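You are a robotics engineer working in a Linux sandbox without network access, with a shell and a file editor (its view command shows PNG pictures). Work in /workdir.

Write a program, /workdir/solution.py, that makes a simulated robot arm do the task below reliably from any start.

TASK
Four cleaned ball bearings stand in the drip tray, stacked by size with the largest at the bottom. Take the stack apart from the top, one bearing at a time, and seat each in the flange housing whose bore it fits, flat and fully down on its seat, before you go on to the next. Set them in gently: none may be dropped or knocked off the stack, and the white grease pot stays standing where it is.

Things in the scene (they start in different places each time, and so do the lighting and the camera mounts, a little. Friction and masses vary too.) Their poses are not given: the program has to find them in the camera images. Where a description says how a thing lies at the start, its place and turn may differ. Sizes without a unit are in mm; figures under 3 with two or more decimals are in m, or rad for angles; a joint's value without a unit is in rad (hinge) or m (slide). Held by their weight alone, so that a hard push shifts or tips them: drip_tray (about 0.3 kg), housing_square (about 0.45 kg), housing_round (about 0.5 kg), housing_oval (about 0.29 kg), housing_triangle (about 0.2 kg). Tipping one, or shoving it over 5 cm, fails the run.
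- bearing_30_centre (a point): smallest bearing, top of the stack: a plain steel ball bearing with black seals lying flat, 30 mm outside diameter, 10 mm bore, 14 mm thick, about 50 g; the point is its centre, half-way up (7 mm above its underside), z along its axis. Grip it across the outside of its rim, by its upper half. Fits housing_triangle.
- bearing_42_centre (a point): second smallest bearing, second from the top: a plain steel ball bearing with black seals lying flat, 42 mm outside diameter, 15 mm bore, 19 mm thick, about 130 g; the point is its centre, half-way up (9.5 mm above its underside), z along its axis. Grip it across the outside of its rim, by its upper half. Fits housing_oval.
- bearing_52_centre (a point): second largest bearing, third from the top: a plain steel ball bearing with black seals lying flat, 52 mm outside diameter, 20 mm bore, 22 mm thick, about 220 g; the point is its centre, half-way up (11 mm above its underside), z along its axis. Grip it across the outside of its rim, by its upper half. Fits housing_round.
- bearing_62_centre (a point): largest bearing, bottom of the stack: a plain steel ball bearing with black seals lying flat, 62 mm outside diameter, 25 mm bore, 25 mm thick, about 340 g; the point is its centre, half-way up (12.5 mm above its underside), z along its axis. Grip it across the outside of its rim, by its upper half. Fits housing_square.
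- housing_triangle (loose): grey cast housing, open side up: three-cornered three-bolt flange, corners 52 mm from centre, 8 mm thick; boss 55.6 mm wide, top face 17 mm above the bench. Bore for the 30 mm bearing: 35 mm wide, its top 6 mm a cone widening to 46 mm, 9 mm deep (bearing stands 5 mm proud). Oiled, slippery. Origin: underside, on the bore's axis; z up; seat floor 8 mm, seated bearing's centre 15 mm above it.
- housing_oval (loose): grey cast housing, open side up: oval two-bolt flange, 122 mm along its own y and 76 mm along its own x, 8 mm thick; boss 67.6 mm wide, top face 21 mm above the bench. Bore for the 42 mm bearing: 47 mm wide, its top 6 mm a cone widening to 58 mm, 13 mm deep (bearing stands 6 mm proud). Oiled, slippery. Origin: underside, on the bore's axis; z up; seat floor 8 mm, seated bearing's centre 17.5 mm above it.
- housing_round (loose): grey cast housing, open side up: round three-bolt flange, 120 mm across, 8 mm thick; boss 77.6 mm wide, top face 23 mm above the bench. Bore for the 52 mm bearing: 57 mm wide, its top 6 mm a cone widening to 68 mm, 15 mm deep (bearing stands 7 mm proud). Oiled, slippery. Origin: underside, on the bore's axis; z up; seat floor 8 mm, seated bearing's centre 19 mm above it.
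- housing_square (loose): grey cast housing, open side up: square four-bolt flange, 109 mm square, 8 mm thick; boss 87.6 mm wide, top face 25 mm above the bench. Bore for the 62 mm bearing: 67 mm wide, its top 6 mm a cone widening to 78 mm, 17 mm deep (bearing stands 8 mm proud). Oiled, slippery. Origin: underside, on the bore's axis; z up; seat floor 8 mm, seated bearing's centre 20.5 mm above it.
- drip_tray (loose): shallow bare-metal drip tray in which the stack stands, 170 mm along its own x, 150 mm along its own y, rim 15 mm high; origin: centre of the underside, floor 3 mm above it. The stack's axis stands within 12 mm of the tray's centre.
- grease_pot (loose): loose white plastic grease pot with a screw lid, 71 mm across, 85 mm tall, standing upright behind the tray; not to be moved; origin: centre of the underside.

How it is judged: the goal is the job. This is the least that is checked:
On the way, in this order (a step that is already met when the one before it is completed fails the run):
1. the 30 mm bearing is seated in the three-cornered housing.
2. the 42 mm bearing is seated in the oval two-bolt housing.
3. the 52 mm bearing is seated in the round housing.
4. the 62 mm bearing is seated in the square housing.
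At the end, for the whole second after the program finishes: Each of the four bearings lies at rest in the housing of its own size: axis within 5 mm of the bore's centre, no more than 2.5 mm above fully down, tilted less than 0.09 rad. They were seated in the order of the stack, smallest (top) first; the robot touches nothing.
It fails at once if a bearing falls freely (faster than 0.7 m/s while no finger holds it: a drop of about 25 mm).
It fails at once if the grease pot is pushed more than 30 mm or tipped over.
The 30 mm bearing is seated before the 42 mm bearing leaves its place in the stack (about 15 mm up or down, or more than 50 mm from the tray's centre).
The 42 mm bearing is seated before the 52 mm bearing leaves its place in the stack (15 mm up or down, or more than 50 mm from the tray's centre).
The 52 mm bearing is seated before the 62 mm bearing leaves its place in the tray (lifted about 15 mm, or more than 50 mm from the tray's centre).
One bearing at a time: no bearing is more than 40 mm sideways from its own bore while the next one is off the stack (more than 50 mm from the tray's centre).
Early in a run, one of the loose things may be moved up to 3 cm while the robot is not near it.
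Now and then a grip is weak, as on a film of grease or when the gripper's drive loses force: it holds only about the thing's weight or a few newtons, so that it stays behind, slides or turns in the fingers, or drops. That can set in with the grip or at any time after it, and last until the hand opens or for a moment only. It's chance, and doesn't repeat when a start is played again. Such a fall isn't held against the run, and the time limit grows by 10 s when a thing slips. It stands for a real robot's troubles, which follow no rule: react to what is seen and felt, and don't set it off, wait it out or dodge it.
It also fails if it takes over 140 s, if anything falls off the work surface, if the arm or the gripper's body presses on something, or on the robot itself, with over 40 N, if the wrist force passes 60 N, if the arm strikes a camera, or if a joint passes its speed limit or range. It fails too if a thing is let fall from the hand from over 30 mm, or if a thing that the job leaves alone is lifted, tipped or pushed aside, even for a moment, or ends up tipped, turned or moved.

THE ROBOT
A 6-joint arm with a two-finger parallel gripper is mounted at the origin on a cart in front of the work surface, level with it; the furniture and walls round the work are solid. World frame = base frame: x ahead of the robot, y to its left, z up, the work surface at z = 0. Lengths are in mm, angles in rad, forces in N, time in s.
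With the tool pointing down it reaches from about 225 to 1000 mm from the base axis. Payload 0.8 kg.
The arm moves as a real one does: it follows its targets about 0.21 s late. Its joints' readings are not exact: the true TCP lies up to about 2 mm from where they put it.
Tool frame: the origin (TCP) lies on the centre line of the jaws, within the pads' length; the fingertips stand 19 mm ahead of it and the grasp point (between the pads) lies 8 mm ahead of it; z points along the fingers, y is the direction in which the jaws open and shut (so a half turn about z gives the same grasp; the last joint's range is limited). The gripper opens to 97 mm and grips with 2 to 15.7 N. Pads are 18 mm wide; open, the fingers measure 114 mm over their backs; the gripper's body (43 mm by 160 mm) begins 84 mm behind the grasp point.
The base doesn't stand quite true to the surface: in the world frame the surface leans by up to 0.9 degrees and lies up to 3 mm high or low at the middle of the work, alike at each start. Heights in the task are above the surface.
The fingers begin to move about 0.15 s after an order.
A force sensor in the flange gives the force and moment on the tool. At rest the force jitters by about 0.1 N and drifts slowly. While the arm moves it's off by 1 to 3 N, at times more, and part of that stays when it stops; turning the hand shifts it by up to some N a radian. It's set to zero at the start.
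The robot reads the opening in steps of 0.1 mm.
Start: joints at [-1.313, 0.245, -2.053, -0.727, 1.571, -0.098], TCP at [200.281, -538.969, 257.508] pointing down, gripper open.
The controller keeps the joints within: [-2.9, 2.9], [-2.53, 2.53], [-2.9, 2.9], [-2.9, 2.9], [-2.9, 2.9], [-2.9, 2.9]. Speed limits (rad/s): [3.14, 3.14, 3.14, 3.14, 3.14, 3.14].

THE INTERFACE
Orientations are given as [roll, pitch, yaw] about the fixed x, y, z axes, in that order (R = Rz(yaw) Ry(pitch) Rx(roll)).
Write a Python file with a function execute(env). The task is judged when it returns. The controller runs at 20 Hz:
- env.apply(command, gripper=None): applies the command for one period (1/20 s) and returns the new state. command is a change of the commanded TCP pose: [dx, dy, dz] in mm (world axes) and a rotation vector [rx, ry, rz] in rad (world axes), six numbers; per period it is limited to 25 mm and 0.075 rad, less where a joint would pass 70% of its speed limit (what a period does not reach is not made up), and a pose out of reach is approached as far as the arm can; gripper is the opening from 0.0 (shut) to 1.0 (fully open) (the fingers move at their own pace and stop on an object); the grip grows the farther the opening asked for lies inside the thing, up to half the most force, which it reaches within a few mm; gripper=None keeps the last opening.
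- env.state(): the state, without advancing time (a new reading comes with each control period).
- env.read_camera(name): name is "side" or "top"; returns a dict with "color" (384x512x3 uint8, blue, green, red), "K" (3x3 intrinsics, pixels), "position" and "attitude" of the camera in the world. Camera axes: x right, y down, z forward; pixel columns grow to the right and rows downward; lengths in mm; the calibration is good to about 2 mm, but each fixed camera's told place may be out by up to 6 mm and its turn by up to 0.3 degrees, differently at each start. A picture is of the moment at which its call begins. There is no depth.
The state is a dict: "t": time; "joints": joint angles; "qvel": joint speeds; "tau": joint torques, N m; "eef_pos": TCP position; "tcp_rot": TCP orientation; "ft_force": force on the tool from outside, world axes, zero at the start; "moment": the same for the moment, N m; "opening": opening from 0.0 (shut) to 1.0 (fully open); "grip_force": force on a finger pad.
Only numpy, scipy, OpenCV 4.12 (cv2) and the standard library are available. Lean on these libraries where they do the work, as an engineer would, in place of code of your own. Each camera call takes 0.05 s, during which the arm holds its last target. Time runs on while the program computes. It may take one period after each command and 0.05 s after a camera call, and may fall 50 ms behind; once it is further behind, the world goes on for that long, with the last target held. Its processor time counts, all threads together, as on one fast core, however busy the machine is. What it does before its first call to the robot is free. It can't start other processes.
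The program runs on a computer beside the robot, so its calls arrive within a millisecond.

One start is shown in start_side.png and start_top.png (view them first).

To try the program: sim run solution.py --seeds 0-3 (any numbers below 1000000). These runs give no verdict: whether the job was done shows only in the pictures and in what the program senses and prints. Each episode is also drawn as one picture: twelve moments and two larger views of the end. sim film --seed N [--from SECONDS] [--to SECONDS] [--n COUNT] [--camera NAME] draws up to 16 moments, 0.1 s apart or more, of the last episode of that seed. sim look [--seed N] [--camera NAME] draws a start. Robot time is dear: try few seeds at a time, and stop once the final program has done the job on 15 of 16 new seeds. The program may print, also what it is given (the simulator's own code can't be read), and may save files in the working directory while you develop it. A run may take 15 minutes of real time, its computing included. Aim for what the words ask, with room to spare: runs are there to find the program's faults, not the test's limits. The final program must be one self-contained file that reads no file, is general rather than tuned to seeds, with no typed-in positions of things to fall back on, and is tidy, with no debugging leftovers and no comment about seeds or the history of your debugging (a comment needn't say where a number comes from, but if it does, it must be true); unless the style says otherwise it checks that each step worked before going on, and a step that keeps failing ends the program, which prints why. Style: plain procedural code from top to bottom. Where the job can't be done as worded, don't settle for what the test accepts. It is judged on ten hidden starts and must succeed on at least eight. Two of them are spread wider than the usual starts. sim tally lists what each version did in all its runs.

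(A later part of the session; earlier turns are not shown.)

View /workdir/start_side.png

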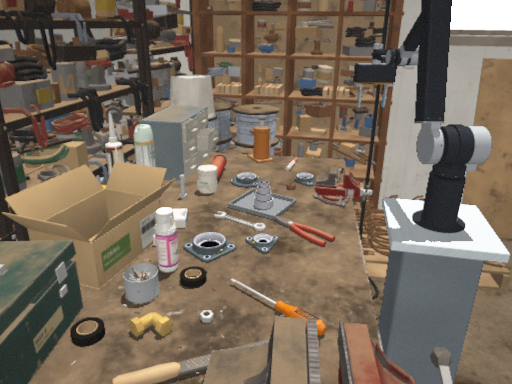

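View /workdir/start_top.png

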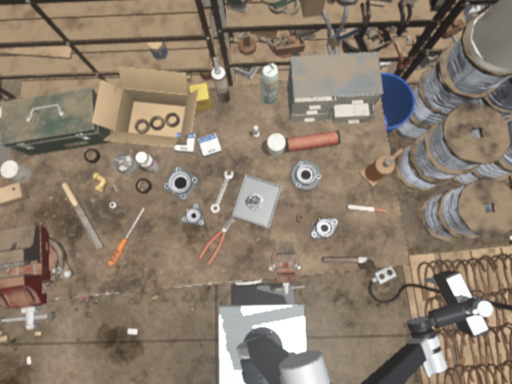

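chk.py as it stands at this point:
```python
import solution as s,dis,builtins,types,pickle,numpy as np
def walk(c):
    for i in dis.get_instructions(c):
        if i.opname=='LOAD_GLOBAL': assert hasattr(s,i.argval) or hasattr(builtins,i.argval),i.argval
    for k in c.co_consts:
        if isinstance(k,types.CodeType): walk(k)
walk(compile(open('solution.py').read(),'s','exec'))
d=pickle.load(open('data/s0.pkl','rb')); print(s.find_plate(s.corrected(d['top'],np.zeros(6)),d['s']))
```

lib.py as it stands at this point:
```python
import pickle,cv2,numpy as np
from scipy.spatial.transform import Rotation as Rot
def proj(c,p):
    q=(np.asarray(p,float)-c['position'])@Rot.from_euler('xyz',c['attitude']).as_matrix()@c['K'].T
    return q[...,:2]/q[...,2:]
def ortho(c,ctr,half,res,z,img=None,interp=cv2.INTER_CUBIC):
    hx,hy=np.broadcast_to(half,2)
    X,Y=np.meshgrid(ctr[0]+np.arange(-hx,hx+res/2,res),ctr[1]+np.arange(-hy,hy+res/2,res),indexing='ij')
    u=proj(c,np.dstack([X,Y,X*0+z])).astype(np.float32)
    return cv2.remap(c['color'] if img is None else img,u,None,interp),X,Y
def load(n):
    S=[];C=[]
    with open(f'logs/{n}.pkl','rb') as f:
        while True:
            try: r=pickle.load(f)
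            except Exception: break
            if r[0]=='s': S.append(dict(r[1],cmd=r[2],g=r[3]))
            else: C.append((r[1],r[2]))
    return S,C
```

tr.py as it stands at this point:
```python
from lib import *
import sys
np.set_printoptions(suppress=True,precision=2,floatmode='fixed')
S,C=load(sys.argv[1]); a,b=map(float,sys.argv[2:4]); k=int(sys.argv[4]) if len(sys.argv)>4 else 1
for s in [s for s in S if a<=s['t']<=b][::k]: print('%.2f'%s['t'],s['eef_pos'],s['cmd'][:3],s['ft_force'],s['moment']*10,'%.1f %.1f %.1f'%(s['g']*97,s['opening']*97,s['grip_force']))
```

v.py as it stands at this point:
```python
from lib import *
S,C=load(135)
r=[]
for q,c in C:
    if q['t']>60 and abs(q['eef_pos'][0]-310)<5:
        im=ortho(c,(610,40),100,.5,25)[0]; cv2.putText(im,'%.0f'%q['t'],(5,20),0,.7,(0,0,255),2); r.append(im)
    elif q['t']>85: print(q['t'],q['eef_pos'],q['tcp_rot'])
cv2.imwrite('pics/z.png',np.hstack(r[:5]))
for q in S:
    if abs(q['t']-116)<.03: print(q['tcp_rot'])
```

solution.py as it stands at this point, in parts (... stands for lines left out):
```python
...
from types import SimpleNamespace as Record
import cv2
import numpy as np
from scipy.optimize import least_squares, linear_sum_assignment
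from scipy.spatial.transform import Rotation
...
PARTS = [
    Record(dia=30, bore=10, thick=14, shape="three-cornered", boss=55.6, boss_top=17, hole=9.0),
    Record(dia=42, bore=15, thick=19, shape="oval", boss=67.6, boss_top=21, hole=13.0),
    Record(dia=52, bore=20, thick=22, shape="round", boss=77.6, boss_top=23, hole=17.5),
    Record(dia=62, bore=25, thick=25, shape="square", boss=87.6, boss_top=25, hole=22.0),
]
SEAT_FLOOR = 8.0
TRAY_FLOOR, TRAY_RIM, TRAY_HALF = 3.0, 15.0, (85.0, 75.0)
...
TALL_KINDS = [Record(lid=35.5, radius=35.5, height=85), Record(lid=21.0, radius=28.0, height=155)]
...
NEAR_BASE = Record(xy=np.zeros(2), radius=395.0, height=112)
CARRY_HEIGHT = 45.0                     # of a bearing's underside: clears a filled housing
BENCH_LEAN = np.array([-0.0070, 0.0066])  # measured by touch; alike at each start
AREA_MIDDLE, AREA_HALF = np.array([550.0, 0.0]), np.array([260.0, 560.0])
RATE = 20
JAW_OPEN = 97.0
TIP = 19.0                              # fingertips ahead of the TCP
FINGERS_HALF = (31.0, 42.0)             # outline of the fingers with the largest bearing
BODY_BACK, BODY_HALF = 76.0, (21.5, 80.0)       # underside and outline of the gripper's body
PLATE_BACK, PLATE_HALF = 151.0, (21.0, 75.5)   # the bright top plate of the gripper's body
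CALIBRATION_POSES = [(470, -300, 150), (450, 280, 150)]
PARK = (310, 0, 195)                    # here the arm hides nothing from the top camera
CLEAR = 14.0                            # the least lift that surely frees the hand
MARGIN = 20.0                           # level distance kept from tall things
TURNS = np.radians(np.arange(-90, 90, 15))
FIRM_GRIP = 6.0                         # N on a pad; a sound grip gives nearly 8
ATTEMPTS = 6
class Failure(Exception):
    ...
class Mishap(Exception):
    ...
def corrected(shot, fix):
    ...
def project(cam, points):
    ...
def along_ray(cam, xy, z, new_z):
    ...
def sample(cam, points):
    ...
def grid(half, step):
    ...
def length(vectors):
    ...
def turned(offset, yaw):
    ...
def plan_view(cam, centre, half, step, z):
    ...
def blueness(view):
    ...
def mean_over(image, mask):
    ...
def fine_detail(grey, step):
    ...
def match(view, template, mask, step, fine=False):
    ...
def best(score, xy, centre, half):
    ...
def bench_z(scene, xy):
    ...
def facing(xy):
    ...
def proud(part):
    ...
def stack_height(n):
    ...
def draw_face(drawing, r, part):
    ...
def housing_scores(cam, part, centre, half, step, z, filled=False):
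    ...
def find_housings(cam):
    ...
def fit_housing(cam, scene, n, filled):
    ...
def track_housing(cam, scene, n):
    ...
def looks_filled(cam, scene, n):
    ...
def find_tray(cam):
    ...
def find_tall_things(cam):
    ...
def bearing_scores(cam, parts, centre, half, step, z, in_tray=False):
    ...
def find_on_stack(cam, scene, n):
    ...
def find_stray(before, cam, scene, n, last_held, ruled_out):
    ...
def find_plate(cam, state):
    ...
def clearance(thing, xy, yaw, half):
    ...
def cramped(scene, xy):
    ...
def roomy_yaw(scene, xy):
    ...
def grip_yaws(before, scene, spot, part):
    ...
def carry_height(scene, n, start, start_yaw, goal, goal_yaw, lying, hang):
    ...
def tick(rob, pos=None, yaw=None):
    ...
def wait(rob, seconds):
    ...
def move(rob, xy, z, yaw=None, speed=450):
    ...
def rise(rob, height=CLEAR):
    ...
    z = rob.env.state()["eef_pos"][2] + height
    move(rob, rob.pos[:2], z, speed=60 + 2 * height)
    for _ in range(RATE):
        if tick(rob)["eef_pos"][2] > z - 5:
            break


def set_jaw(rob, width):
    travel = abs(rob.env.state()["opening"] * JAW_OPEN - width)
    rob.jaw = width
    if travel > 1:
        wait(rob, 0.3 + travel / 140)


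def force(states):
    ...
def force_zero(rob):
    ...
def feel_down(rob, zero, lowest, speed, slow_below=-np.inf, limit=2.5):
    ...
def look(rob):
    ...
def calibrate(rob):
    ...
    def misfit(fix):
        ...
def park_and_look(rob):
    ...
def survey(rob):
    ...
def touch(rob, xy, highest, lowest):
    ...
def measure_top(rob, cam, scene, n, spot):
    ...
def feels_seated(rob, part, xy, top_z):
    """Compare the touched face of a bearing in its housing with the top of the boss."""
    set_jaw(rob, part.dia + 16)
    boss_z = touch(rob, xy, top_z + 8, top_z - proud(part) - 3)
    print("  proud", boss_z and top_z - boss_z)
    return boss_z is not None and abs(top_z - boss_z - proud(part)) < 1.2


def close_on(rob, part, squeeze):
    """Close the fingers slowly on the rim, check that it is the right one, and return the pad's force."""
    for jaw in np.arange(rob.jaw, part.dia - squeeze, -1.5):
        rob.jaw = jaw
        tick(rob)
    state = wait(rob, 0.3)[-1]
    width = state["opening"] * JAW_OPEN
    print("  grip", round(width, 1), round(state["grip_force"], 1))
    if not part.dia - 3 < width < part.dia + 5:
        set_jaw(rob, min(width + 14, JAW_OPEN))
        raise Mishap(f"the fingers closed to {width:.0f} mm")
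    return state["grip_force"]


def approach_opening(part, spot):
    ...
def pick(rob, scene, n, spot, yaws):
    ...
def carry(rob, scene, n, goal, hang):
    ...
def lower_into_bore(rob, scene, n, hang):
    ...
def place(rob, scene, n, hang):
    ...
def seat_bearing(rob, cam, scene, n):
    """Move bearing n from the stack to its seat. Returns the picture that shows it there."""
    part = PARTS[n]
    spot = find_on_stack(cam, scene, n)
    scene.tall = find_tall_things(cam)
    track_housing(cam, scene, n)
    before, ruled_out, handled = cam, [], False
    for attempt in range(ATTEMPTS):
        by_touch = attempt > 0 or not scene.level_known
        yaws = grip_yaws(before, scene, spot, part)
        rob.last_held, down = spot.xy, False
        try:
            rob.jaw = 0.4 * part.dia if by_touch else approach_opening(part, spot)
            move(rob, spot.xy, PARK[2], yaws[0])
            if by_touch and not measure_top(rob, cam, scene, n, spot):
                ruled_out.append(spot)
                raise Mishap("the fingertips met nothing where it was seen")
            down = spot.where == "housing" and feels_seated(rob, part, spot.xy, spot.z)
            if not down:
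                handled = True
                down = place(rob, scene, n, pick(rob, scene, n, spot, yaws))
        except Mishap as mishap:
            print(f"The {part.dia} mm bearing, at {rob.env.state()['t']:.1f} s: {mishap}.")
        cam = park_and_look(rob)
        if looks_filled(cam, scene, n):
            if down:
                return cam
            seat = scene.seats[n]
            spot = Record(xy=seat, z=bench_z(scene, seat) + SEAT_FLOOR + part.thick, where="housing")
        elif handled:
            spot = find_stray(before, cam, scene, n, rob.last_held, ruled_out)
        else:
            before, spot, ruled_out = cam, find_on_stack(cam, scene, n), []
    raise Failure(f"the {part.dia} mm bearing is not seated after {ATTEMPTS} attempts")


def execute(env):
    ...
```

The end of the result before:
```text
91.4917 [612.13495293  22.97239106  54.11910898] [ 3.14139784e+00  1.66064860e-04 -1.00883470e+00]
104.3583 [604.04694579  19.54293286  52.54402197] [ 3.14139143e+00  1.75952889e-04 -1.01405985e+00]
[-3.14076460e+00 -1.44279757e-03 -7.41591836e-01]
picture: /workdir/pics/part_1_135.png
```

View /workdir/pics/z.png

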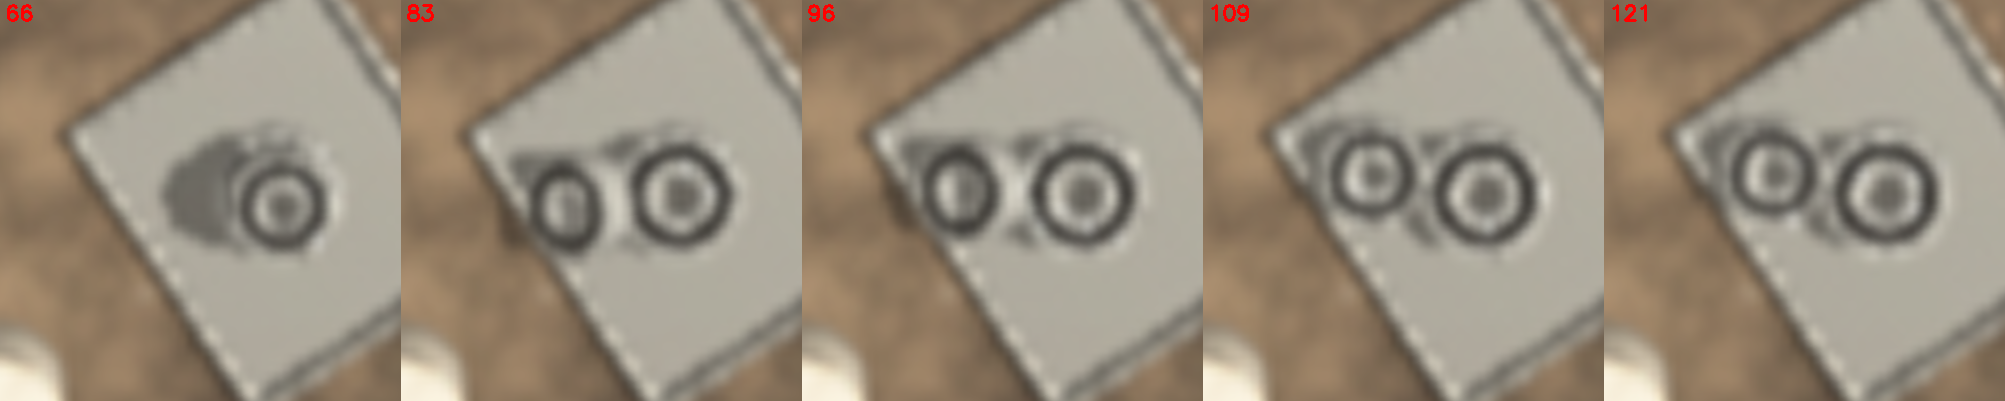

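```bash
cd /workdir; sed -n '/^def grip_yaws/,/^# ---.*moving/p;/^def approach_opening/,/^def seat_bearing/p' solution.py
```

```text
def grip_yaws(before, scene, spot, part):
    """Hand turns for the centring pinch, if there is room for it, and for the grip."""
    if spot.where == "housing":
        return [roomy_yaw(scene, spot.xy)]
    lack, clutter = cramped(scene, spot.xy), np.zeros(len(TURNS))
    if spot.where == "astray":      # the jaws should close along whatever it lies against or leans on
        view, xy = plan_view(before, spot.xy, part.dia / 2 + 25, 2, spot.z - part.thick / 2)
        edges = length(np.dstack(np.gradient(view.mean(2), 2)))
        for k, turn in enumerate(TURNS):
            across, along = np.moveaxis(turned(xy - spot.xy, facing(spot.xy) + turn), 2, 0)
            lane = (abs(across) < 11) & (abs(along) < part.dia / 2 + 20)
            clutter[k] = max(edges[lane & (side * along > part.dia / 4)].mean() for side in (-1, 1))
    wanted = 0
    if spot.where == "stack" and length(spot.drift) > 3:    # the pinch should push it back to the middle
        wanted = facing(spot.drift) - facing(spot.xy)
    grip = TURNS[np.argmin(lack + clutter + 0.4 * abs(np.sin(TURNS - wanted)))]
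    pinch = [grip + (np.pi / 2 if grip < 0.01 else -np.pi / 2)] if clutter.max() < 1.5 and not lack.any() else []
    return [facing(spot.xy) + turn for turn in pinch + [grip]]


def carry_height(scene, n, start, start_yaw, goal, goal_yaw, lying, hang):
    """The lowest height of the bearing's underside at which it and the hand clear the way."""
    things = scene.tall + [NEAR_BASE]
    if lying < stack_height(n + 1) - 8:
        things.append(Record(xy=scene.stack, radius=PARTS[-1].dia / 2, height=stack_height(n + 1)))
    path, yaws = np.linspace(start, goal, 100), np.linspace(start_yaw, goal_yaw, 100)
    heights = [CARRY_HEIGHT]
    for thing in things:
        for half, above in ((FINGERS_HALF, 0), (BODY_HALF, hang + BODY_BACK)):
            if clearance(thing, path, yaws, half).min() < MARGIN:
                heights.append(thing.height + CLEAR - above)
    return max(heights)


# ---------------------------------------------------------------- moving and feeling
def approach_opening(part, spot):
    """Wider for a bearing that may lie anywhere on the one below it."""
    return min(part.dia + (44 if spot.where == "stack" and spot.drift.any() else 20), JAW_OPEN)


def pick(rob, scene, n, spot, yaws):
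    """Centre and grip the bearing. Returns how far its underside hangs below the TCP."""
    part = PARTS[n]
    depth = proud(part) - 0.7           # so that the fingertips stay clear of the boss
    if spot.where == "astray" and spot.z - bench_z(scene, spot.xy) > part.thick + TRAY_FLOOR + 2:
        depth = part.thick / 2          # it leans on something, and its high side was touched
    set_jaw(rob, approach_opening(part, spot))
    move(rob, spot.xy, spot.z + TIP + 5)
    contact = feel_down(rob, force_zero(rob), spot.z + TIP - depth, speed=12)
    if contact:
        depth = spot.z + TIP - contact.z
        if depth < proud(part) - 2:
            raise Mishap("a finger came down on something")
    elif len(yaws) > 1:
        close_on(rob, part, 5)
        set_jaw(rob, part.dia + 18)
        move(rob, spot.xy, rob.pos[2], yaws[1])
        wait(rob, 0.2)
    track_housing(look(rob), scene, n)
    for _ in range(3):
        if close_on(rob, part, 12) > FIRM_GRIP:
            rob.holding = part.dia
            return TIP - depth + part.thick
        print(f"The grip on the {part.dia} mm bearing feels weak; gripping again.")
        set_jaw(rob, part.dia + 10)
    raise Mishap("the grip stays weak")


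def carry(rob, scene, n, goal, hang):
    """Take the held bearing to above the goal, no higher than the things on the way demand."""
    start, goal_yaw = rob.pos[:2], roomy_yaw(scene, goal)
    bench = max(bench_z(scene, start), bench_z(scene, goal))
    lying = rob.env.state()["eef_pos"][2] - hang - bench
    height = carry_height(scene, n, start, rob.yaw, goal, goal_yaw, lying, hang)
    print("  carry", height)
    rise(rob, max(height - lying, CLEAR))
    move(rob, goal, bench + height + hang, goal_yaw, speed=300)


def lower_into_bore(rob, scene, n, hang):
    """Lower the bearing, shifting it if the cone pushes it aside. Returns its height above the seat."""
    part, xy = PARTS[n], scene.seats[n]
    seated_z = bench_z(scene, xy) + SEAT_FLOOR + hang
    bore_depth = part.boss_top - SEAT_FLOOR
    for shifts_left in (3, 2, 1, 0):
        move(rob, xy, seated_z + bore_depth + 8, speed=150)
        zero = force_zero(rob)
        contact = feel_down(rob, zero, seated_z - 8, speed=10, slow_below=seated_z + 2)
        if contact and 1.5 < contact.z - seated_z < bore_depth - 2:
            contact = feel_down(rob, zero, seated_z - 8, speed=10, limit=7)     # levels a tilted bearing
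        if contact is None:
            return np.inf
        gap, sideways = contact.z - seated_z, contact.push[:2]
        print("  contact", rob.pos[:2].round(1), round(gap, 2), contact.push.round(1))
        if gap < 1.5 or length(sideways) < 0.45 * contact.push[2] or not shifts_left:
            return gap
        up_the_cone = np.clip(gap - (bore_depth - 6), 0, 6)
        xy = xy + (2 + 0.8 * up_the_cone) * sideways / length(sideways)
        rise(rob)


def place(rob, scene, n, hang):
    """Set the held bearing in its housing and let go. Says whether it was felt to be fully down."""
    part = PARTS[n]
    for _ in range(3):
        carry(rob, scene, n, scene.seats[n], hang)
        gap = lower_into_bore(rob, scene, n, hang)
        if gap < part.boss_top - SEAT_FLOOR - 2:
            break
        print(f"The {part.dia} mm bearing missed its bore; looking for the housing again.")
        carry(rob, scene, n, scene.stack, hang)
        wait(rob, 0.4)
        track_housing(look(rob), scene, n)
    else:
        raise Failure(f"the {part.dia} mm bearing will not go into the {part.shape} housing")
    wait(rob, 0.15)
    xy = rob.pos[:2]
    rob.holding, rob.last_held = None, xy
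    set_jaw(rob, part.dia + 9)
    rise(rob, CLEAR + part.thick / 2)
    if abs(gap) < 1.5:
        return True
    # It may only have shifted in the fingers, so feel how it lies.
    set_jaw(rob, 0.4 * part.dia)
    seated_top = bench_z(scene, xy) + SEAT_FLOOR + part.thick
    top_z = touch(rob, xy, seated_top + max(gap, 0) + 9, seated_top - 8)
    return top_z is not None and feels_seated(rob, part, xy, top_z)


def seat_bearing(rob, cam, scene, n):
```

```bash
cd /workdir; python3 - <<'E'
s=open('solution.py').read()
def sub(a,b,c=1):
    global s
    assert s.count(a)==c,(a,s.count(a))
    s=s.replace(a,b)
def rep(a,b,new):
    global s
    i=s.index(a); j=s.index(b,i)
    s=s[:i]+new+s[j:]
rep("def grip_yaws","def carry_height",'''def clutter_round(before, scene, n, spot):
    """For each of the TURNS, how much is in the fingers' way at a stray bearing.

    It is least when the jaws close along whatever the bearing lies against or leans on.
    """
    part, yaws = PARTS[n], facing(spot.xy) + TURNS
    view, xy = plan_view(before, spot.xy, part.dia / 2 + 25, 2, spot.z - part.thick / 2)
    edges = length(np.dstack(np.gradient(view.mean(2), 2)))
    clutter = np.zeros(len(yaws))
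    for k, yaw in enumerate(yaws):
        across, along = np.moveaxis(turned(xy - spot.xy, yaw), 2, 0)
        lane = (abs(across) < 11) & (abs(along) < part.dia / 2 + 20)
        clutter[k] = max(edges[lane & (side * along > part.dia / 4)].mean() for side in (-1, 1))
    round_things = [(seat, other.boss / 2) for seat, other in zip(scene.seats, PARTS)]
    if n + 1 < len(PARTS):
        round_things.append((scene.stack, PARTS[-1].dia / 2))
    for centre, radius in round_things:
        if length(spot.xy - centre) < radius + part.dia / 2 + 22:
            clutter += 20 * abs(np.sin(yaws - facing(spot.xy - centre)))
    return clutter


def grip_yaws(before, scene, n, spot):
    """Hand turns for the centring pinch, if there is room for it, and for the grip."""
    if spot.where == "housing":
        return [roomy_yaw(scene, spot.xy)]
    lack = cramped(scene, spot.xy)
    clutter = clutter_round(before, scene, n, spot) if spot.where == "astray" else np.zeros(len(TURNS))
    wanted = 0
    if spot.where == "stack" and length(spot.drift) > 3:    # the pinch should push it back to the middle
        wanted = facing(spot.drift) - facing(spot.xy)
    grip = TURNS[np.argmin(lack + clutter + 0.4 * abs(np.sin(TURNS - wanted)))]
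    if lack.any() or clutter.max() > 1.5:
        return [facing(spot.xy) + grip]
    pinch = grip + (np.pi / 2 if grip < 0.01 else -np.pi / 2)
    return [facing(spot.xy) + pinch, facing(spot.xy) + grip]


''')
sub("grip_yaws(before, scene, spot, part)","grip_yaws(before, scene, n, spot)")
rep('''    """Centre and grip the bearing.''',"    set_jaw(rob, approach_opening",'''    """Centre and grip the bearing.

    Returns how far its underside hangs below the TCP, and how much lower its edge may droop.
    """
    part = PARTS[n]
    depth, droop = proud(part) - 0.7, 0         # the fingertips are to stay clear of the boss
    raised = spot.z - bench_z(scene, spot.xy) - part.thick
    if spot.where != "stack" and raised > (SEAT_FLOOR if spot.where == "housing" else TRAY_FLOOR) + 2:
        depth, droop = part.thick / 2, min(raised, 0.4 * part.dia)      # it may lean on something
''')
sub("return TIP - depth + part.thick","return Record(hang=TIP - depth + part.thick, droop=droop)")
sub("def carry(rob, scene, n, goal, hang)","def carry(rob, scene, n, goal, grip)")
sub('''    start, goal_yaw = rob.pos[:2], roomy_yaw(scene, goal)
''','''    start, goal_yaw = rob.pos[:2], roomy_yaw(scene, goal)
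    hang = grip.hang + grip.droop
''')
sub("goal_yaw, lying, hang)\n    print","goal_yaw, lying, grip.hang)\n    print")
sub("def lower_into_bore(rob, scene, n, hang)","def lower_into_bore(rob, scene, n, grip)")
sub("+ SEAT_FLOOR + hang","+ SEAT_FLOOR + grip.hang")
sub("seated_z + bore_depth + 8,","seated_z + bore_depth + grip.droop + 8,")
sub("contact.z - seated_z < bore_depth - 2:","contact.z - seated_z < bore_depth - 2 + grip.droop:")
sub("def place(rob, scene, n, hang)","def place(rob, scene, n, grip)")
sub("scene.seats[n], hang)","scene.seats[n], grip)"); sub("lower_into_bore(rob, scene, n, hang)","lower_into_bore(rob, scene, n, grip)"); sub("scene.stack, hang)","scene.stack, grip)")
open('solution.py','w').write(s)
E
sed -i 's/def carry(rob, scene, n, goal, hang):/def carry(rob, scene, n, goal, grip):\n    hang = grip.hang/; s/goal, hang)$/goal, grip)/; s/scene.seats\[n\], hang)/scene.seats[n], grip)/' stage.py
. ./st.sh; python3 chk.py >/dev/null && { st 135 "{2:('stack',40)}"; st 12 "{2:('stack',36)}"; st 13 "{0:('rim',-3),1:('seat',19)}"; }
```

```text
seed 135: ran (96.83 s, 1.18 s of it while the program computed)
  peaks (forces smoothed over 0.04 s; joint_speed as a share of its limit): {'wrist_N': 7.82, 'joint_speed': 0.46}
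 stack [611.5 81.5] 0.52 | hF [473. 290.] 0.87 | top 83.09568386096069 | grip 29.0 7.8 | hF [473. 290.] 0.87 | grip 29.0 7.8 | carry 45.0 | contact [473. 290.] 0.35 [-0.7 -0.4 5. ] | hT [472. 290.5] 0.61 | hF [472. 287.5] 0.57 |
    The 30 mm bearing is seated in the three-cornered housing (28 s).
 stack [612.5 82.5] 0.77 | hF [651.5 337. ] 0.83 | grip 41.3 7.9 | hF [651.5 337. ] 0.83 | grip 41.1 7.8 | carry 45.0 | contact [651.5 337. ] 0.05 [-0.9 -0.6 4.6] | hT [650. 337.] 0.64 | hF [648.5 337. ] 0.48 |
    The 42 mm bearing is seated in the oval housing (47 s).
 stack [611. 81.5] 0.87 | hF [ 650.5 -289.5] 0.92 | grip 51.5 7.8 | hF [ 650. -289.5] 0.92 | grip 51.6 7.9 | STAGED stack 40 [615.2 41.7] underside 28.0 t 61.3 |
    The 52 mm bearing, at 61.7 s: staged.
 hT [ 649.5 -286. ] 0.63 | hF [ 650. -289.5] 0.92 | stray [616.01817166 23.76303368] 1.39 | top 41.473357520970254 | hF [ 650. -289.5] 0.92 | grip 51.3 7.9 | carry 99.0 | contact [ 650. -289.5] 10.0 [ 0.6 -1.1 7.7] | proud 7.054534044734098 | hT [ 648.5 -288. ] 0.71 | hF [ 652.5 -297.5] 0.42 |
    The 52 mm bearing is seated in the round housing (96 s).
    Stopped: end of staged test.
1 run |
seed 12: ran (86.55 s, 1.3 s of it while the program computed)
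  peaks (forces smoothed over 0.04 s; joint_speed as a share of its limit): {'wrist_N': 10.05, 'joint_speed': 0.48}
 stack [5.63e+02 5.00e-01] 0.69 | hF [571.5 369. ] 0.94 | top 83.17101270406444 | grip 29.0 7.9 | hF [571.5 369. ] 0.94 | grip 29.1 7.9 | carry 45.0 | contact [571.5 369. ] 0.12 [-0.3 -0. 4.3] | hT [570.5 369. ] 0.77 | hF [572.5 369. ] 0.66 |
    The 30 mm bearing is seated in the three-cornered housing (29 s).
 stack [562. 0.] 0.77 | hF [ 605.5 -196. ] 0.92 | grip 41.3 7.9 | hF [ 605.5 -196. ] 0.93 | grip 41.1 7.8 | carry 45.0 | contact [ 605.5 -196. ] -0.04 [ 0. -0.5 4.1] | hT [ 607. -196.] 0.74 | hF [ 611. -202.5] 0.52 |
    The 42 mm bearing is seated in the oval housing (48 s).
 stack [ 5.63e+02 -5.00e-01] 0.88 | hF [422.5 222. ] 0.96 | grip 51.6 7.9 | hF [422.5 222. ] 0.96 | grip 51.5 7.8 | STAGED stack 36 [543.8 29.9] underside 28.1 t 61.3 |
    The 52 mm bearing, at 61.7 s: staged.
 hT [422.5 222. ] 0.6 | hF [422.5 222. ] 0.96 | stray [537.50745394 54.70349822] 1.97 | top 25.14994288364036 | hF [422.5 222. ] 0.96 | grip 51.1 7.8 | carry 45.0 | contact [422.5 222. ] 0.66 [-0.1 -0.3 4.9] | hT [430. 226.] 0.76 | hF [429. 224.] 0.49 |
    The 52 mm bearing is seated in the round housing (85 s).
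    Stopped: end of staged test.
1 run |
seed 13: ran (97.44 s, 0.94 s of it while the program computed)
  peaks (forces smoothed over 0.04 s; joint_speed as a share of its limit): {'wrist_N': 9.41, 'joint_speed': 0.43}
 stack [550.5 -59. ] 0.75 | hF [400. 436.5] 0.94 | top 83.17856712654873 | grip 28.9 7.9 | hF [400. 436.5] 0.94 | grip 29.0 7.8 | STAGED rim -3 [520.6 39.6] underside 12.9 t 27.0 |
    The 30 mm bearing, at 27.4 s: staged.
 hT [400. 435.] 0.61 | hF [400. 436.5] 0.94 | stray [550.24077142 65.20895523] 0.95 | top 29.18465587451082 | hF [400. 436.5] 0.94 | grip 18.5 0.1 |
    The 30 mm bearing, at 40.6 s: the fingers closed to 18 mm.
 hT [400. 435.] 0.61 | hF [400. 436.5] 0.94 | stray [546.24077142 63.20895523] 1.11 | top 29.54850426189816 | hF [400. 436.5] 0.94 | grip 18.5 0.1 |
    The 30 mm bearing, at 54.2 s: the fingers closed to 18 mm.
 hT [400. 435.] 0.61 | hF [400. 436.5] 0.94 | stray [542.24077142 67.20895523] 1.12 | top 29.542643726919433 | hF [400. 436.5] 0.94 | grip 18.5 0.1 |
    The 30 mm bearing, at 67.5 s: the fingers closed to 18 mm.
 hT [400. 435.] 0.61 | hF [400. 436.5] 0.94 | stray [538.24077142 66.20895523] 1.1 | top 29.202944434784392 | hF [400. 436.5] 0.94 | grip 18.5 0.1 |
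    The 30 mm bearing, at 80.5 s: the fingers closed to 18 mm.
 hT [400. 435.] 0.61 | hF [400. 436.5] 0.94 | stray [538.24077142 68.20895523] 1.11 | top 29.466977753005693 | hF [400. 436.5] 0.94 | grip 18.5 0.1 |
    The 30 mm bearing, at 93.4 s: the fingers closed to 18 mm.
 hT [400. 435.] 0.61 | hF [400. 436.5] 0.94 | stray [536.24077142 69.20895523] 1.09 |
    Stopped: the 30 mm bearing is not seated after 6 attempts.
1 run |
```

```bash
cd /workdir; cat > v.py <<'E'
from lib import *
S,C=load(13)
r=[]
for q,c in C:
    if q['t']>6 and abs(q['eef_pos'][0]-310)<5:
        im=ortho(c,(540,50),70,.4,15)[0]; cv2.putText(im,'%.0f'%q['t'],(5,20),0,.7,(0,0,255),2); r.append(im)
    elif q['t']>30: print(q['t'],q['eef_pos'],q['tcp_rot'])
cv2.imwrite('pics/z.png',np.hstack(r[1:6]))
E
python3 v.py; ls -t pics | head -3; f=$(ls -t pics/film_*_13.png | head -1); python3 -c "
import cv2,numpy as np
a=cv2.imread('$f'); z=cv2.imread('pics/z.png'); c=np.hstack([cv2.resize(a[860:960,240:340],(600,600),interpolation=2),cv2.resize(a[880:980,840:940],(600,600),interpolation=2)])
cv2.imwrite('pics/z.png',np.vstack([z,np.pad(c,((0,0),(0,z.shape[1]-1200),(0,0)))]))"
```

View /workdir/pics/z.png

```text
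38.7583 [546.17044971  62.17553595  42.28707117] [-3.14104108e+00  2.35632777e-04  1.16187093e+00]
52.3167 [542.15493633  64.13399715  42.70283386] [-3.14107712e+00  2.26800776e-04  1.16636951e+00]
65.625 [538.18336057  67.10284655  42.74152558] [-3.14113927e+00  3.64129124e-04  9.10908310e-01]
78.625 [534.25051697  63.16068819  42.39712206] [-3.14111306e+00  3.78624714e-04  9.04470048e-01]
91.525 [534.22875937  68.10065398  42.70562568] [-3.14113828e+00  3.55038941e-04  9.13666202e-01]
z.png
film_144_13.png
film_143_12.png
```

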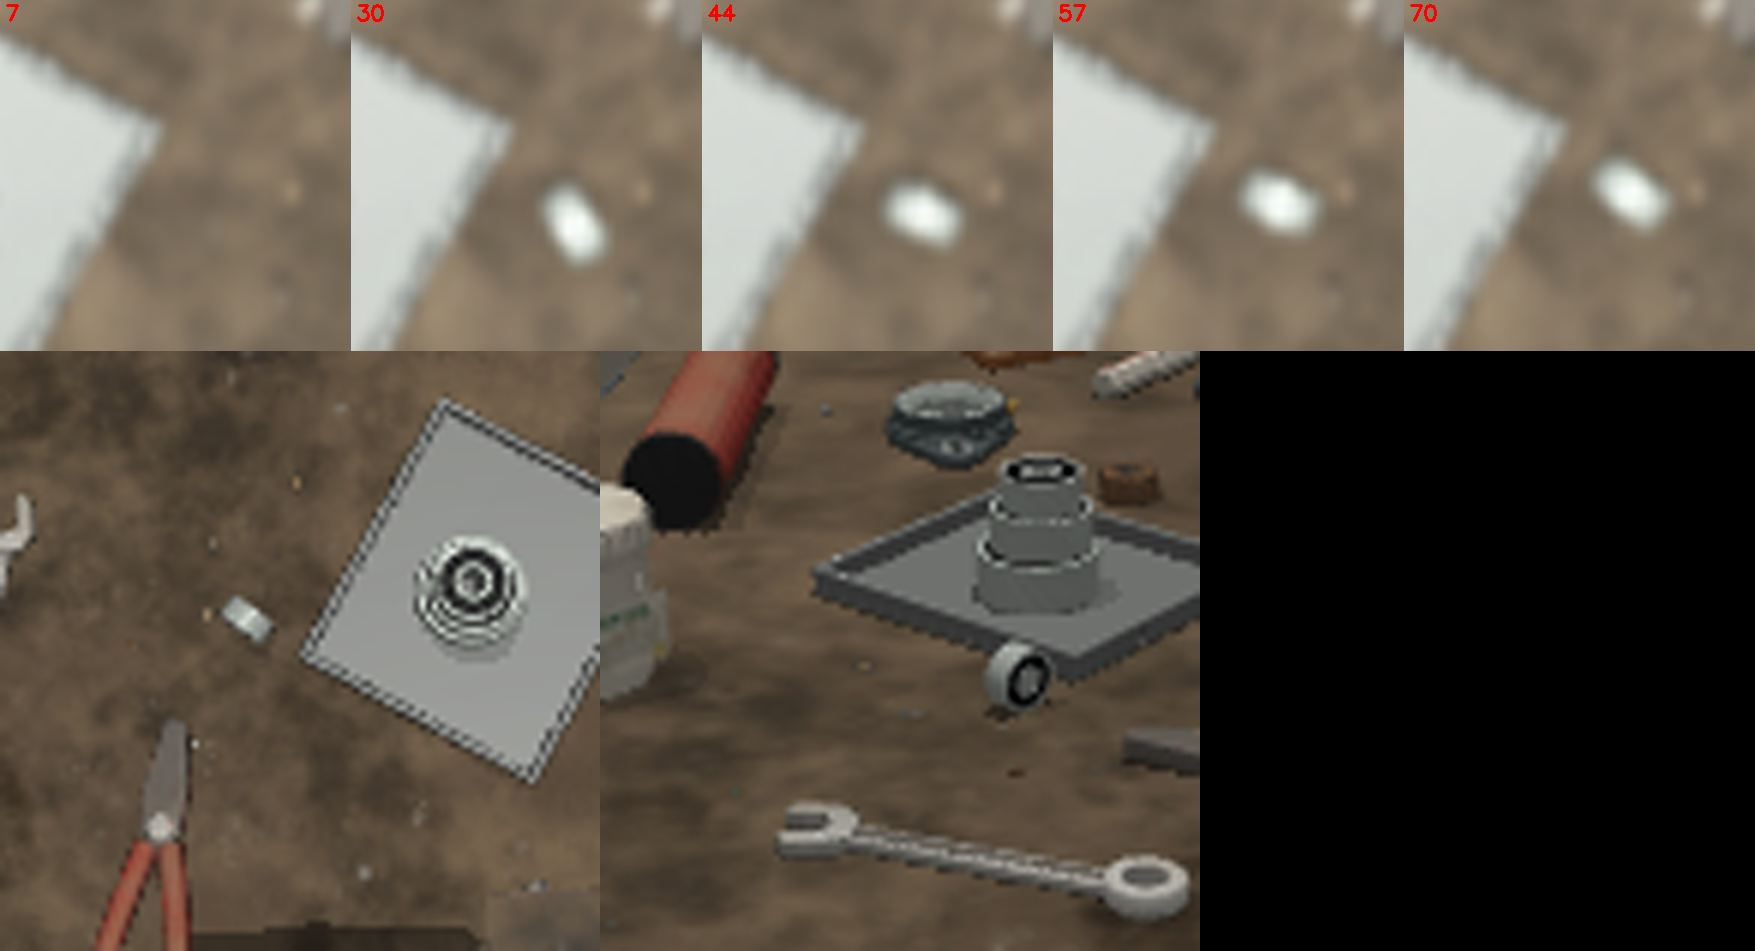

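```bash
cd /workdir; python3 - <<'E'
s=open('solution.py').read()
def sub(a,b,c=1):
    global s
    assert s.count(a)==c,(a,s.count(a))
    s=s.replace(a,b)
def rep(a,b,new):
    global s
    i=s.index(a); j=s.index(b,i)
    s=s[:i]+new+s[j:]
rep("def clutter_round","    round_things = ",'''def lane_clutter(before, spot, yaw, near, far):
    """How busy the picture is under each finger's lane, from `near` to `far` either side of the spot."""
    view, xy = plan_view(before, spot.xy, far + 5, 2, spot.z)
    edges = length(np.dstack(np.gradient(view.mean(2), 2)))
    across, along = np.moveaxis(turned(xy - spot.xy, yaw), 2, 0)
    return [edges[(abs(across) < 11) & (side * along > near) & (side * along < far)].mean() for side in (-1, 1)]


def clutter_round(before, scene, n, spot):
    """For each of the TURNS, how much is in the fingers' way at a stray bearing.

    It is least when the jaws close along whatever the bearing lies against or leans on.
    """
    part, yaws = PARTS[n], facing(spot.xy) + TURNS
    clutter = np.array([max(lane_clutter(before, spot, yaw, part.dia / 4, part.dia / 2 + 20)) for yaw in yaws])
''')
rep("def close_on(","def approach_opening",'''def close_jaw(rob, width):
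    """Close the fingers slowly towards `width`. Returns the opening they stop at and the pad's force."""
    for jaw in np.arange(rob.jaw, width, -1.5):
        rob.jaw = jaw
        tick(rob)
    state = wait(rob, 0.3)[-1]
    return state["opening"] * JAW_OPEN, state["grip_force"]


def close_on(rob, part, squeeze):
    """Close on the rim, check that it is the right bearing's, and return the pad's force."""
    width, pad_force = close_jaw(rob, part.dia - squeeze)
    print("  grip", round(width, 1), round(pad_force, 1))
    if not part.dia - 3 < width < part.dia + 5:
        set_jaw(rob, min(width + 14, JAW_OPEN))
        raise Mishap(f"the fingers closed to {width:.0f} mm")
    return pad_force


def stands_on_edge(scene, n, spot):
    on_a_boss = any(length(spot.xy - seat) < other.boss / 2 for seat, other in zip(scene.seats, PARTS))
    height = spot.z - bench_z(scene, spot.xy)
    return spot.where == "astray" and not on_a_boss and -2 < height - PARTS[n].dia < TRAY_FLOOR + 2


def lay_flat(rob, before, part, spot):
    """Square a standing bearing's faces to the pads, then ease it over towards the freer side."""
    for yaw in (rob.yaw, rob.yaw + np.copysign(np.pi / 2, facing(spot.xy) - rob.yaw)):
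        set_jaw(rob, part.dia + 24)
        move(rob, spot.xy, rob.pos[2], yaw)
        if feel_down(rob, force_zero(rob), spot.z + TIP - 0.3 * part.dia, speed=12):
            return
        width, _ = close_jaw(rob, part.thick - 3)
        print("  faces", width)
        if width < part.thick + 3:
            break
    set_jaw(rob, part.thick + part.dia / 2)
    side = (-1, 1)[np.argmin(lane_clutter(before, spot, rob.yaw, part.thick, 2 * part.dia))]
    step = side * np.array([-np.sin(rob.yaw), np.cos(rob.yaw), 0])
    zero = force_zero(rob)
    for _ in range(part.dia):
        if length(tick(rob, rob.pos + step)["ft_force"] - zero) > 6:
            break
    wait(rob, 0.3)


''')
sub('''            down = spot.where == "housing"''','''            if stands_on_edge(scene, n, spot):
                lay_flat(rob, before, part, spot)
                raise Mishap("it stood on its edge and had to be laid flat")
            down = spot.where == "housing"''')
open('solution.py','w').write(s)
E
. ./st.sh; python3 chk.py >/dev/null && { st 13 "{0:('rim',-3)}"; st 14 "{0:('rim',-7),1:('rim',-4)}"; }
```

```text
seed 13: ran (113.44 s, 0.74 s of it while the program computed)
  peaks (forces smoothed over 0.04 s; joint_speed as a share of its limit): {'wrist_N': 9.39, 'joint_speed': 0.49}
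 stack [550.5 -59. ] 0.75 | hF [400. 436.5] 0.94 | top 83.17863148863852 | grip 28.9 7.9 | hF [400. 436.5] 0.94 | grip 29.0 7.8 | STAGED rim -3 [520.6 39.6] underside 12.9 t 26.9 |
    The 30 mm bearing, at 27.3 s: staged.
 hT [400. 435.] 0.61 | hF [400. 436.5] 0.94 | stray [550.24077142 67.20895523] 0.95 | top 29.21293266898777 | faces 13.923156586578294 |
    The 30 mm bearing, at 44.1 s: it stood on its edge and had to be laid flat.
 hT [400. 435.] 0.61 | hF [400. 436.5] 0.94 | stray [562.24077142 57.20895523] 1.09 | top 28.785257090736405 | faces 13.796582435791217 |
    The 30 mm bearing, at 61.1 s: it stood on its edge and had to be laid flat.
 hT [400. 435.] 0.61 | hF [400. 436.5] 0.94 | stray [574.24077142 55.20895523] 1.18 | top 26.987597691594924 | hF [400. 436.5] 0.94 | grip 25.8 6.9 |
    The 30 mm bearing, at 74.4 s: the fingers closed to 26 mm.
 hT [400. 435.] 0.61 | hF [400. 436.5] 0.94 | stray [574.24077142 57.20895523] 1.2 | top 28.608720084745077 | faces 13.923156586578294 |
    The 30 mm bearing, at 91.1 s: it stood on its edge and had to be laid flat.
 hT [400. 435.] 0.61 | hF [400. 436.5] 0.94 | stray [588.24077142 69.20895523] 1.14 | top 29.09329765155345 | faces 13.923156586578294 |
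    The 30 mm bearing, at 108.6 s: it stood on its edge and had to be laid flat.
 hT [400. 435.] 0.61 | hF [400. 436.5] 0.94 | stray [604.24077142 73.20895523] 1.14 |
    Stopped: the 30 mm bearing is not seated after 6 attempts.
1 run |
seed 14: ran (95.73 s, 1.08 s of it while the program computed)
  peaks (forces smoothed over 0.04 s; joint_speed as a share of its limit): {'wrist_N': 7.99, 'joint_speed': 0.5}
 stack [664.5 26.5] 0.58 | hF [ 534.5 -354.5] 0.92 | top 82.9660465006122 | grip 28.9 7.8 | hF [ 534.5 -354.5] 0.92 | grip 29.0 7.8 | STAGED rim -7 [634.5 -61.5] underside 13.0 t 27.3 |
    The 30 mm bearing, at 27.7 s: staged.
 hT [ 533.5 -354. ] 0.58 | hF [ 534.5 -354.5] 0.92 | stray [625.88439274 -39.08881819] 1.79 | top 17.141051118621288 | hF [ 534.5 -354.5] 0.92 | grip 29.2 2.5 |
    The grip on the 30 mm bearing feels weak; gripping again.
 grip 28.7 7.8 | carry 83.0 | contact [ 534.5 -354.5] 0.46 [-0.9 0.8 4.8] | hT [ 534. -354.] 0.7 | hF [ 536. -352.5] 0.58 |
    The 30 mm bearing is seated in the three-cornered housing (54 s).
 stack [669.5 27. ] 0.75 | hF [353. 379.] 0.93 | grip 41.1 7.9 | hF [353. 379.] 0.93 | grip 41.3 7.8 | STAGED rim -4 [616. 86.5] underside 13.1 t 68.9 |
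    The 42 mm bearing, at 69.3 s: staged.
 hT [351.5 377.5] 0.56 | hF [353. 379.] 0.93 | stray [602.66192268 114.43760889] 1.79 | top 19.25528029345525 | hF [353. 379.] 0.93 | grip 41.1 7.9 | carry 45.0 | contact [353. 379.] 0.9 [ 0.5 -0.5 5.3] | hT [352. 378.] 0.72 | hF [351. 378.] 0.49 |
    The 42 mm bearing is seated in the oval housing (94 s).
    Stopped: end of staged test.
1 run |
```

```bash
cd /workdir; python3 - <<'E'
s=open('solution.py').read()
def sub(a,b,c=1):
    global s
    assert s.count(a)==c,(a,s.count(a))
    s=s.replace(a,b)
sub('''    set_jaw(rob, part.thick + part.dia / 2)
''','''    set_jaw(rob, part.thick + part.dia)
    rise(rob)
    move(rob, spot.xy, spot.z + TIP - 0.05 * part.dia, speed=40)    # pushed any lower, it only slides
''')
sub("for _ in range(part.dia):\n        if length(tick","for _ in range(int(0.8 * part.dia)):\n        if length(tick")
sub("step = side * np.array","step = 1.5 * side * np.array")
sub("-2 < height - PARTS[n].dia","-3.5 < height - PARTS[n].dia")
open('solution.py','w').write(s)
E
. ./st.sh; python3 chk.py >/dev/null && { st 13 "{0:('rim',-3)}"; }
```

```text
seed 13: ran (120.44 s, 0.69 s of it while the program computed)
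  peaks (forces smoothed over 0.04 s; joint_speed as a share of its limit): {'wrist_N': 9.62, 'joint_speed': 0.49}
 stack [550.5 -59. ] 0.75 | hF [400. 436.5] 0.94 | top 83.17855126113142 | grip 29.5 1.9 | hF [400. 436.5] 0.94 | grip 29.0 7.8 | STAGED rim -3 [520.6 39.6] underside 12.9 t 26.8 |
    The 30 mm bearing, at 27.2 s: staged.
 hT [400. 435.] 0.61 | hF [400. 436.5] 0.94 | stray [550.24077142 65.20895523] 0.95 | top 29.184414702493758 | faces 13.923156586578294 |
    The 30 mm bearing, at 44.5 s: it stood on its edge and had to be laid flat.
 hT [400. 435.] 0.61 | hF [400. 436.5] 0.94 | stray [562.24077142 57.20895523] 1.09 | top 29.411432676334606 | faces 13.923156586578294 |
    The 30 mm bearing, at 62.6 s: it stood on its edge and had to be laid flat.
 hT [400. 435.] 0.61 | hF [400. 436.5] 0.94 | stray [574.24077142 57.20895523] 1.14 | top 29.335989033868973 | faces 13.923156586578294 |
    The 30 mm bearing, at 80.5 s: it stood on its edge and had to be laid flat.
 hT [400. 435.] 0.61 | hF [400. 436.5] 0.94 | stray [588.24077142 59.70895523] 1.16 | top 29.52533559744912 | faces 13.923156586578294 |
    The 30 mm bearing, at 98.0 s: it stood on its edge and had to be laid flat.
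 hT [400. 435.] 0.61 | hF [400. 436.5] 0.94 | stray [600.24077142 63.70895523] 1.14 | top 29.159267123972292 | faces 13.923156586578294 |
    The 30 mm bearing, at 116.0 s: it stood on its edge and had to be laid flat.
 hT [400. 435.] 0.61 | hF [400. 436.5] 0.94 | stray [622.24077142 67.70895523] 1.42 |
    Stopped: the 30 mm bearing is not seated after 6 attempts.
1 run |
```

```bash
cd /workdir; python3 tr.py 13 41.2 44.6 2;  sim film --seed 13 --from 42.8 --to 44.6 --n 9 --camera side
```

```text
41.22 [546.19  62.18  39.84] [0.00 0.00 0.00] [ 5.58 -2.85  0.08] [0.02 0.02 1.82] 44.0 13.9 7.8
41.32 [546.19  62.18  39.84] [0.00 0.00 0.00] [ 5.41 -2.67  0.09] [-0.05 -0.02  1.78] 44.0 13.9 7.8
41.42 [546.20  62.18  39.84] [0.00 0.00 0.00] [ 5.38 -2.47 -0.09] [-0.17 -0.11  1.81] 44.0 23.2 0.0
41.52 [546.20  62.17  39.84] [0.00 0.00 0.00] [ 5.31 -2.65 -0.19] [ 0.04 -0.10  1.74] 44.0 37.3 0.0
41.62 [546.19  62.18  39.84] [0.00 0.00 0.00] [ 5.66 -2.57 -0.17] [-0.22 -0.12  1.85] 44.0 43.2 0.0
41.72 [546.19  62.18  39.84] [0.00 0.00 1.45] [ 5.48 -2.65 -0.07] [-0.10 -0.02  1.81] 44.0 43.9 0.0
41.82 [546.19  62.17  39.84] [0.00 0.00 4.13] [ 5.39 -2.70  0.14] [-0.12 -0.03  1.72] 44.0 44.0 0.0
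41.92 [545.10  62.16  39.84] [0.00 0.00 1.45] [ 5.52 -2.05  0.29] [-0.25 -0.07  1.72] 44.0 44.0 0.0
42.02 [545.33  62.17  44.87] [0.00 0.00 0.00] [ 5.61 -2.34 -0.15] [ 0.07 -0.00  1.97] 44.0 44.0 0.0
42.12 [546.12  62.18  49.95] [0.00 0.00 0.00] [ 5.70 -2.17 -0.41] [-0.06 -0.20  1.85] 44.0 44.0 0.0
42.22 [546.42  62.18  52.29] [ 0.00  0.00 -1.60] [ 6.02 -2.26 -0.01] [ 0.10 -0.13  1.95] 44.0 44.0 0.0
42.32 [546.50  62.18  52.66] [ 0.00  0.00 -1.60] [ 5.71 -2.41 -0.09] [ 0.03 -0.04  1.81] 44.0 44.0 0.0
42.42 [546.82  62.19  52.91] [0.00 0.00 0.00] [ 5.84 -2.86  0.22] [0.18 0.04 1.77] 44.0 44.0 0.0
42.52 [547.48  62.19  52.55] [0.00 0.00 0.00] [ 5.52 -2.80 -0.20] [ 0.06 -0.01  1.79] 44.0 44.0 0.0
42.62 [547.15  62.19  50.56] [0.00 0.00 0.00] [ 5.81 -3.27  0.01] [0.09 0.18 1.95] 44.0 44.0 0.0
42.72 [546.82  62.18  49.07] [0.00 0.00 0.00] [ 5.31 -2.15  0.29] [-0.06 -0.07  1.68] 44.0 44.0 0.0
42.82 [546.63  62.18  48.25] [0.00 0.00 0.00] [ 5.41 -2.36  0.49] [-0.16  0.19  1.87] 44.0 44.0 0.0
42.92 [546.53  62.18  47.83] [0.00 0.00 0.00] [ 5.72 -2.41  0.31] [-0.18  0.02  2.03] 44.0 44.0 0.0
43.02 [546.49  62.18  47.63] [0.00 0.00 0.00] [ 5.50 -2.99  0.33] [-0.08  0.08  1.80] 44.0 44.0 0.0
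43.12 [546.45  62.18  47.51] [ 1.38 -0.60  0.00] [ 5.62 -2.42  0.33] [0.00 0.03 1.91] 44.0 44.0 0.0
43.22 [546.31  62.18  47.13] [ 1.38 -0.60  0.00] [ 5.85 -2.34  0.22] [-0.17  0.09  1.82] 44.0 44.0 0.0
43.32 [546.51  61.58  46.37] [ 1.38 -0.60  0.00] [ 5.34 -2.64  0.13] [0.08 0.09 1.86] 44.0 44.0 0.0
43.42 [549.79  60.35  46.61] [ 1.38 -0.60  0.00] [ 5.67 -3.38  0.16] [-0.07 -0.21  1.74] 44.0 44.0 0.0
43.52 [553.53  58.99  47.02] [ 1.38 -0.60  0.00] [ 6.24 -2.70 -0.50] [ 0.08 -0.24  1.76] 44.0 44.0 0.0
43.62 [556.76  57.65  47.22] [ 1.38 -0.60  0.00] [ 6.12 -2.21  0.35] [-0.03 -0.05  1.77] 44.0 44.0 0.0
43.72 [559.75  56.37  47.30] [ 1.38 -0.60  0.00] [ 4.95 -2.42  0.17] [-0.21 -0.20  1.73] 44.0 44.0 0.0
43.82 [562.63  55.15  47.37] [ 1.38 -0.60  0.00] [ 5.25 -3.05 -0.11] [ 0.20 -0.01  1.85] 44.0 44.0 0.1
43.92 [565.46  53.95  47.40] [ 1.38 -0.60  0.00] [ 5.20 -2.93  0.23] [0.11 0.15 1.84] 44.0 44.0 0.1
44.02 [568.26  52.75  47.41] [ 1.38 -0.60  0.00] [ 4.70 -3.10 -0.50] [0.28 0.20 1.75] 44.0 44.0 0.2
44.12 [571.03  51.56  47.40] [ 1.38 -0.60  0.00] [ 4.72 -3.13  0.66] [-0.04  0.24  1.60] 44.0 44.0 0.2
44.22 [573.80  50.36  47.41] [ 1.38 -0.60  0.00] [ 5.34 -2.53  0.73] [0.19 0.31 1.69] 44.0 44.0 0.2
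44.32 [576.51  49.20  47.42] [0.00 0.00 0.00] [ 4.78 -3.11  0.43] [0.02 0.21 1.64] 44.0 44.0 0.1
44.42 [578.31  48.43  47.44] [0.00 0.00 0.00] [ 5.13 -3.53 -0.19] [0.05 0.24 1.81] 44.0 44.0 0.1
44.52 [578.96  48.11  47.40] [0.00 0.00 0.00] [ 5.30 -3.20  0.03] [0.09 0.27 1.82] 44.0 44.0 0.1
picture: /workdir/pics/part_2_13.png
```

```bash
cd /workdir; python3 - <<'E'
s=open('solution.py').read()
def sub(a,b,c=1):
    global s
    assert s.count(a)==c,(a,s.count(a))
    s=s.replace(a,b)
def rep(a,b,new):
    global s
    i=s.index(a); j=s.index(b,i)
    s=s[:i]+new+s[j:]
rep("def lane_clutter","    round_things = ",'''def clutter_round(before, scene, n, spot):
    """For each of the TURNS, how much is in the fingers' way at a stray bearing.

    It is least when the jaws close along whatever the bearing lies against or leans on.
    """
    part, yaws = PARTS[n], facing(spot.xy) + TURNS
    view, xy = plan_view(before, spot.xy, part.dia / 2 + 25, 2, spot.z - part.thick / 2)
    edges = length(np.dstack(np.gradient(view.mean(2), 2)))
    clutter = np.zeros(len(yaws))
    for k, yaw in enumerate(yaws):
        across, along = np.moveaxis(turned(xy - spot.xy, yaw), 2, 0)
        lane = (abs(across) < 11) & (abs(along) < part.dia / 2 + 20)
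        clutter[k] = max(edges[lane & (side * along > part.dia / 4)].mean() for side in (-1, 1))
''')
rep("def lay_flat","def approach_opening",'''def lay_flat(rob, scene, part, spot):
    """Take a standing bearing by its faces and set it down leaning past its balance."""
    square = facing(spot.xy)
    for yaw in (rob.yaw, rob.yaw + np.copysign(np.pi / 2, square - rob.yaw)):
        set_jaw(rob, part.dia + 24)
        move(rob, spot.xy, rob.pos[2], yaw)
        if feel_down(rob, force_zero(rob), spot.z + TIP - 0.3 * part.dia, speed=14):
            raise Mishap("a finger came down on something")
        if close_jaw(rob, part.thick - 8)[0] < part.thick + 3:
            break
    else:
        set_jaw(rob, part.dia + 24)
        raise Mishap("it stands on its edge and its faces could not be gripped")
    standing_z = rob.pos[2]
    rise(rob)
    move(rob, spot.xy, rob.pos[2], square)
    # The hand leans sideways, which keeps the wrist up, and away from the nearest tall thing.
    nearest = min([scene.stack] + [thing.xy for thing in scene.tall], key=lambda xy: length(xy - spot.xy))
    angle = np.copysign(0.6, turned(nearest - spot.xy, square)[1])
    lean(rob, angle)
    feel_down(rob, force_zero(rob), standing_z - 0.2 * part.dia, speed=12)
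    set_jaw(rob, part.thick + 16)
    rise(rob, CLEAR + part.dia)
    lean(rob, -angle)


''')
sub("lay_flat(rob, before, part, spot)","lay_flat(rob, scene, part, spot)")
sub("def set_jaw(",'''def lean(rob, angle):
    """Roll the hand about the level axis across its jaws."""
    axis = np.array([np.cos(rob.yaw), np.sin(rob.yaw), 0])
    for _ in range(RATE):
        rob.env.apply(np.r_[0, 0, 0, axis * angle / RATE])


def set_jaw(''')
open('solution.py','w').write(s)
E
. ./st.sh; python3 chk.py >/dev/null && { st 13 "{0:('rim',-3)}"; }
```

```text
seed 13: ran (73.48 s, 0.82 s of it while the program computed)
  peaks (forces smoothed over 0.04 s; joint_speed as a share of its limit): {'wrist_N': 9.34, 'joint_speed': 0.43}
 stack [550.5 -59. ] 0.75 | hF [400. 436.5] 0.94 | top 83.1785846096621 | grip 28.9 7.9 | hF [400. 436.5] 0.94 | grip 29.0 7.8 | STAGED rim -3 [520.6 39.6] underside 12.9 t 27.1 |
    The 30 mm bearing, at 27.5 s: staged.
 hT [400. 435.] 0.61 | hF [400. 436.5] 0.94 | stray [550.24077142 65.20895523] 0.94 | top 29.186359618524623 |
    The 30 mm bearing, at 48.5 s: it stood on its edge and had to be laid flat.
 hT [400. 435.] 0.61 | hF [400. 436.5] 0.94 | stray [550.24077142 55.20895523] 1.51 | top 13.99848520924909 | hF [400. 436.5] 0.94 | grip 28.9 7.8 | carry 45.0 | contact [400. 436.5] 0.28 [-0.5 -0.7 4.3] | hT [399. 436.] 0.64 | hF [402. 436.5] 0.45 |
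    The 30 mm bearing is seated in the three-cornered housing (72 s).
    Stopped: end of staged test.
1 run |
```

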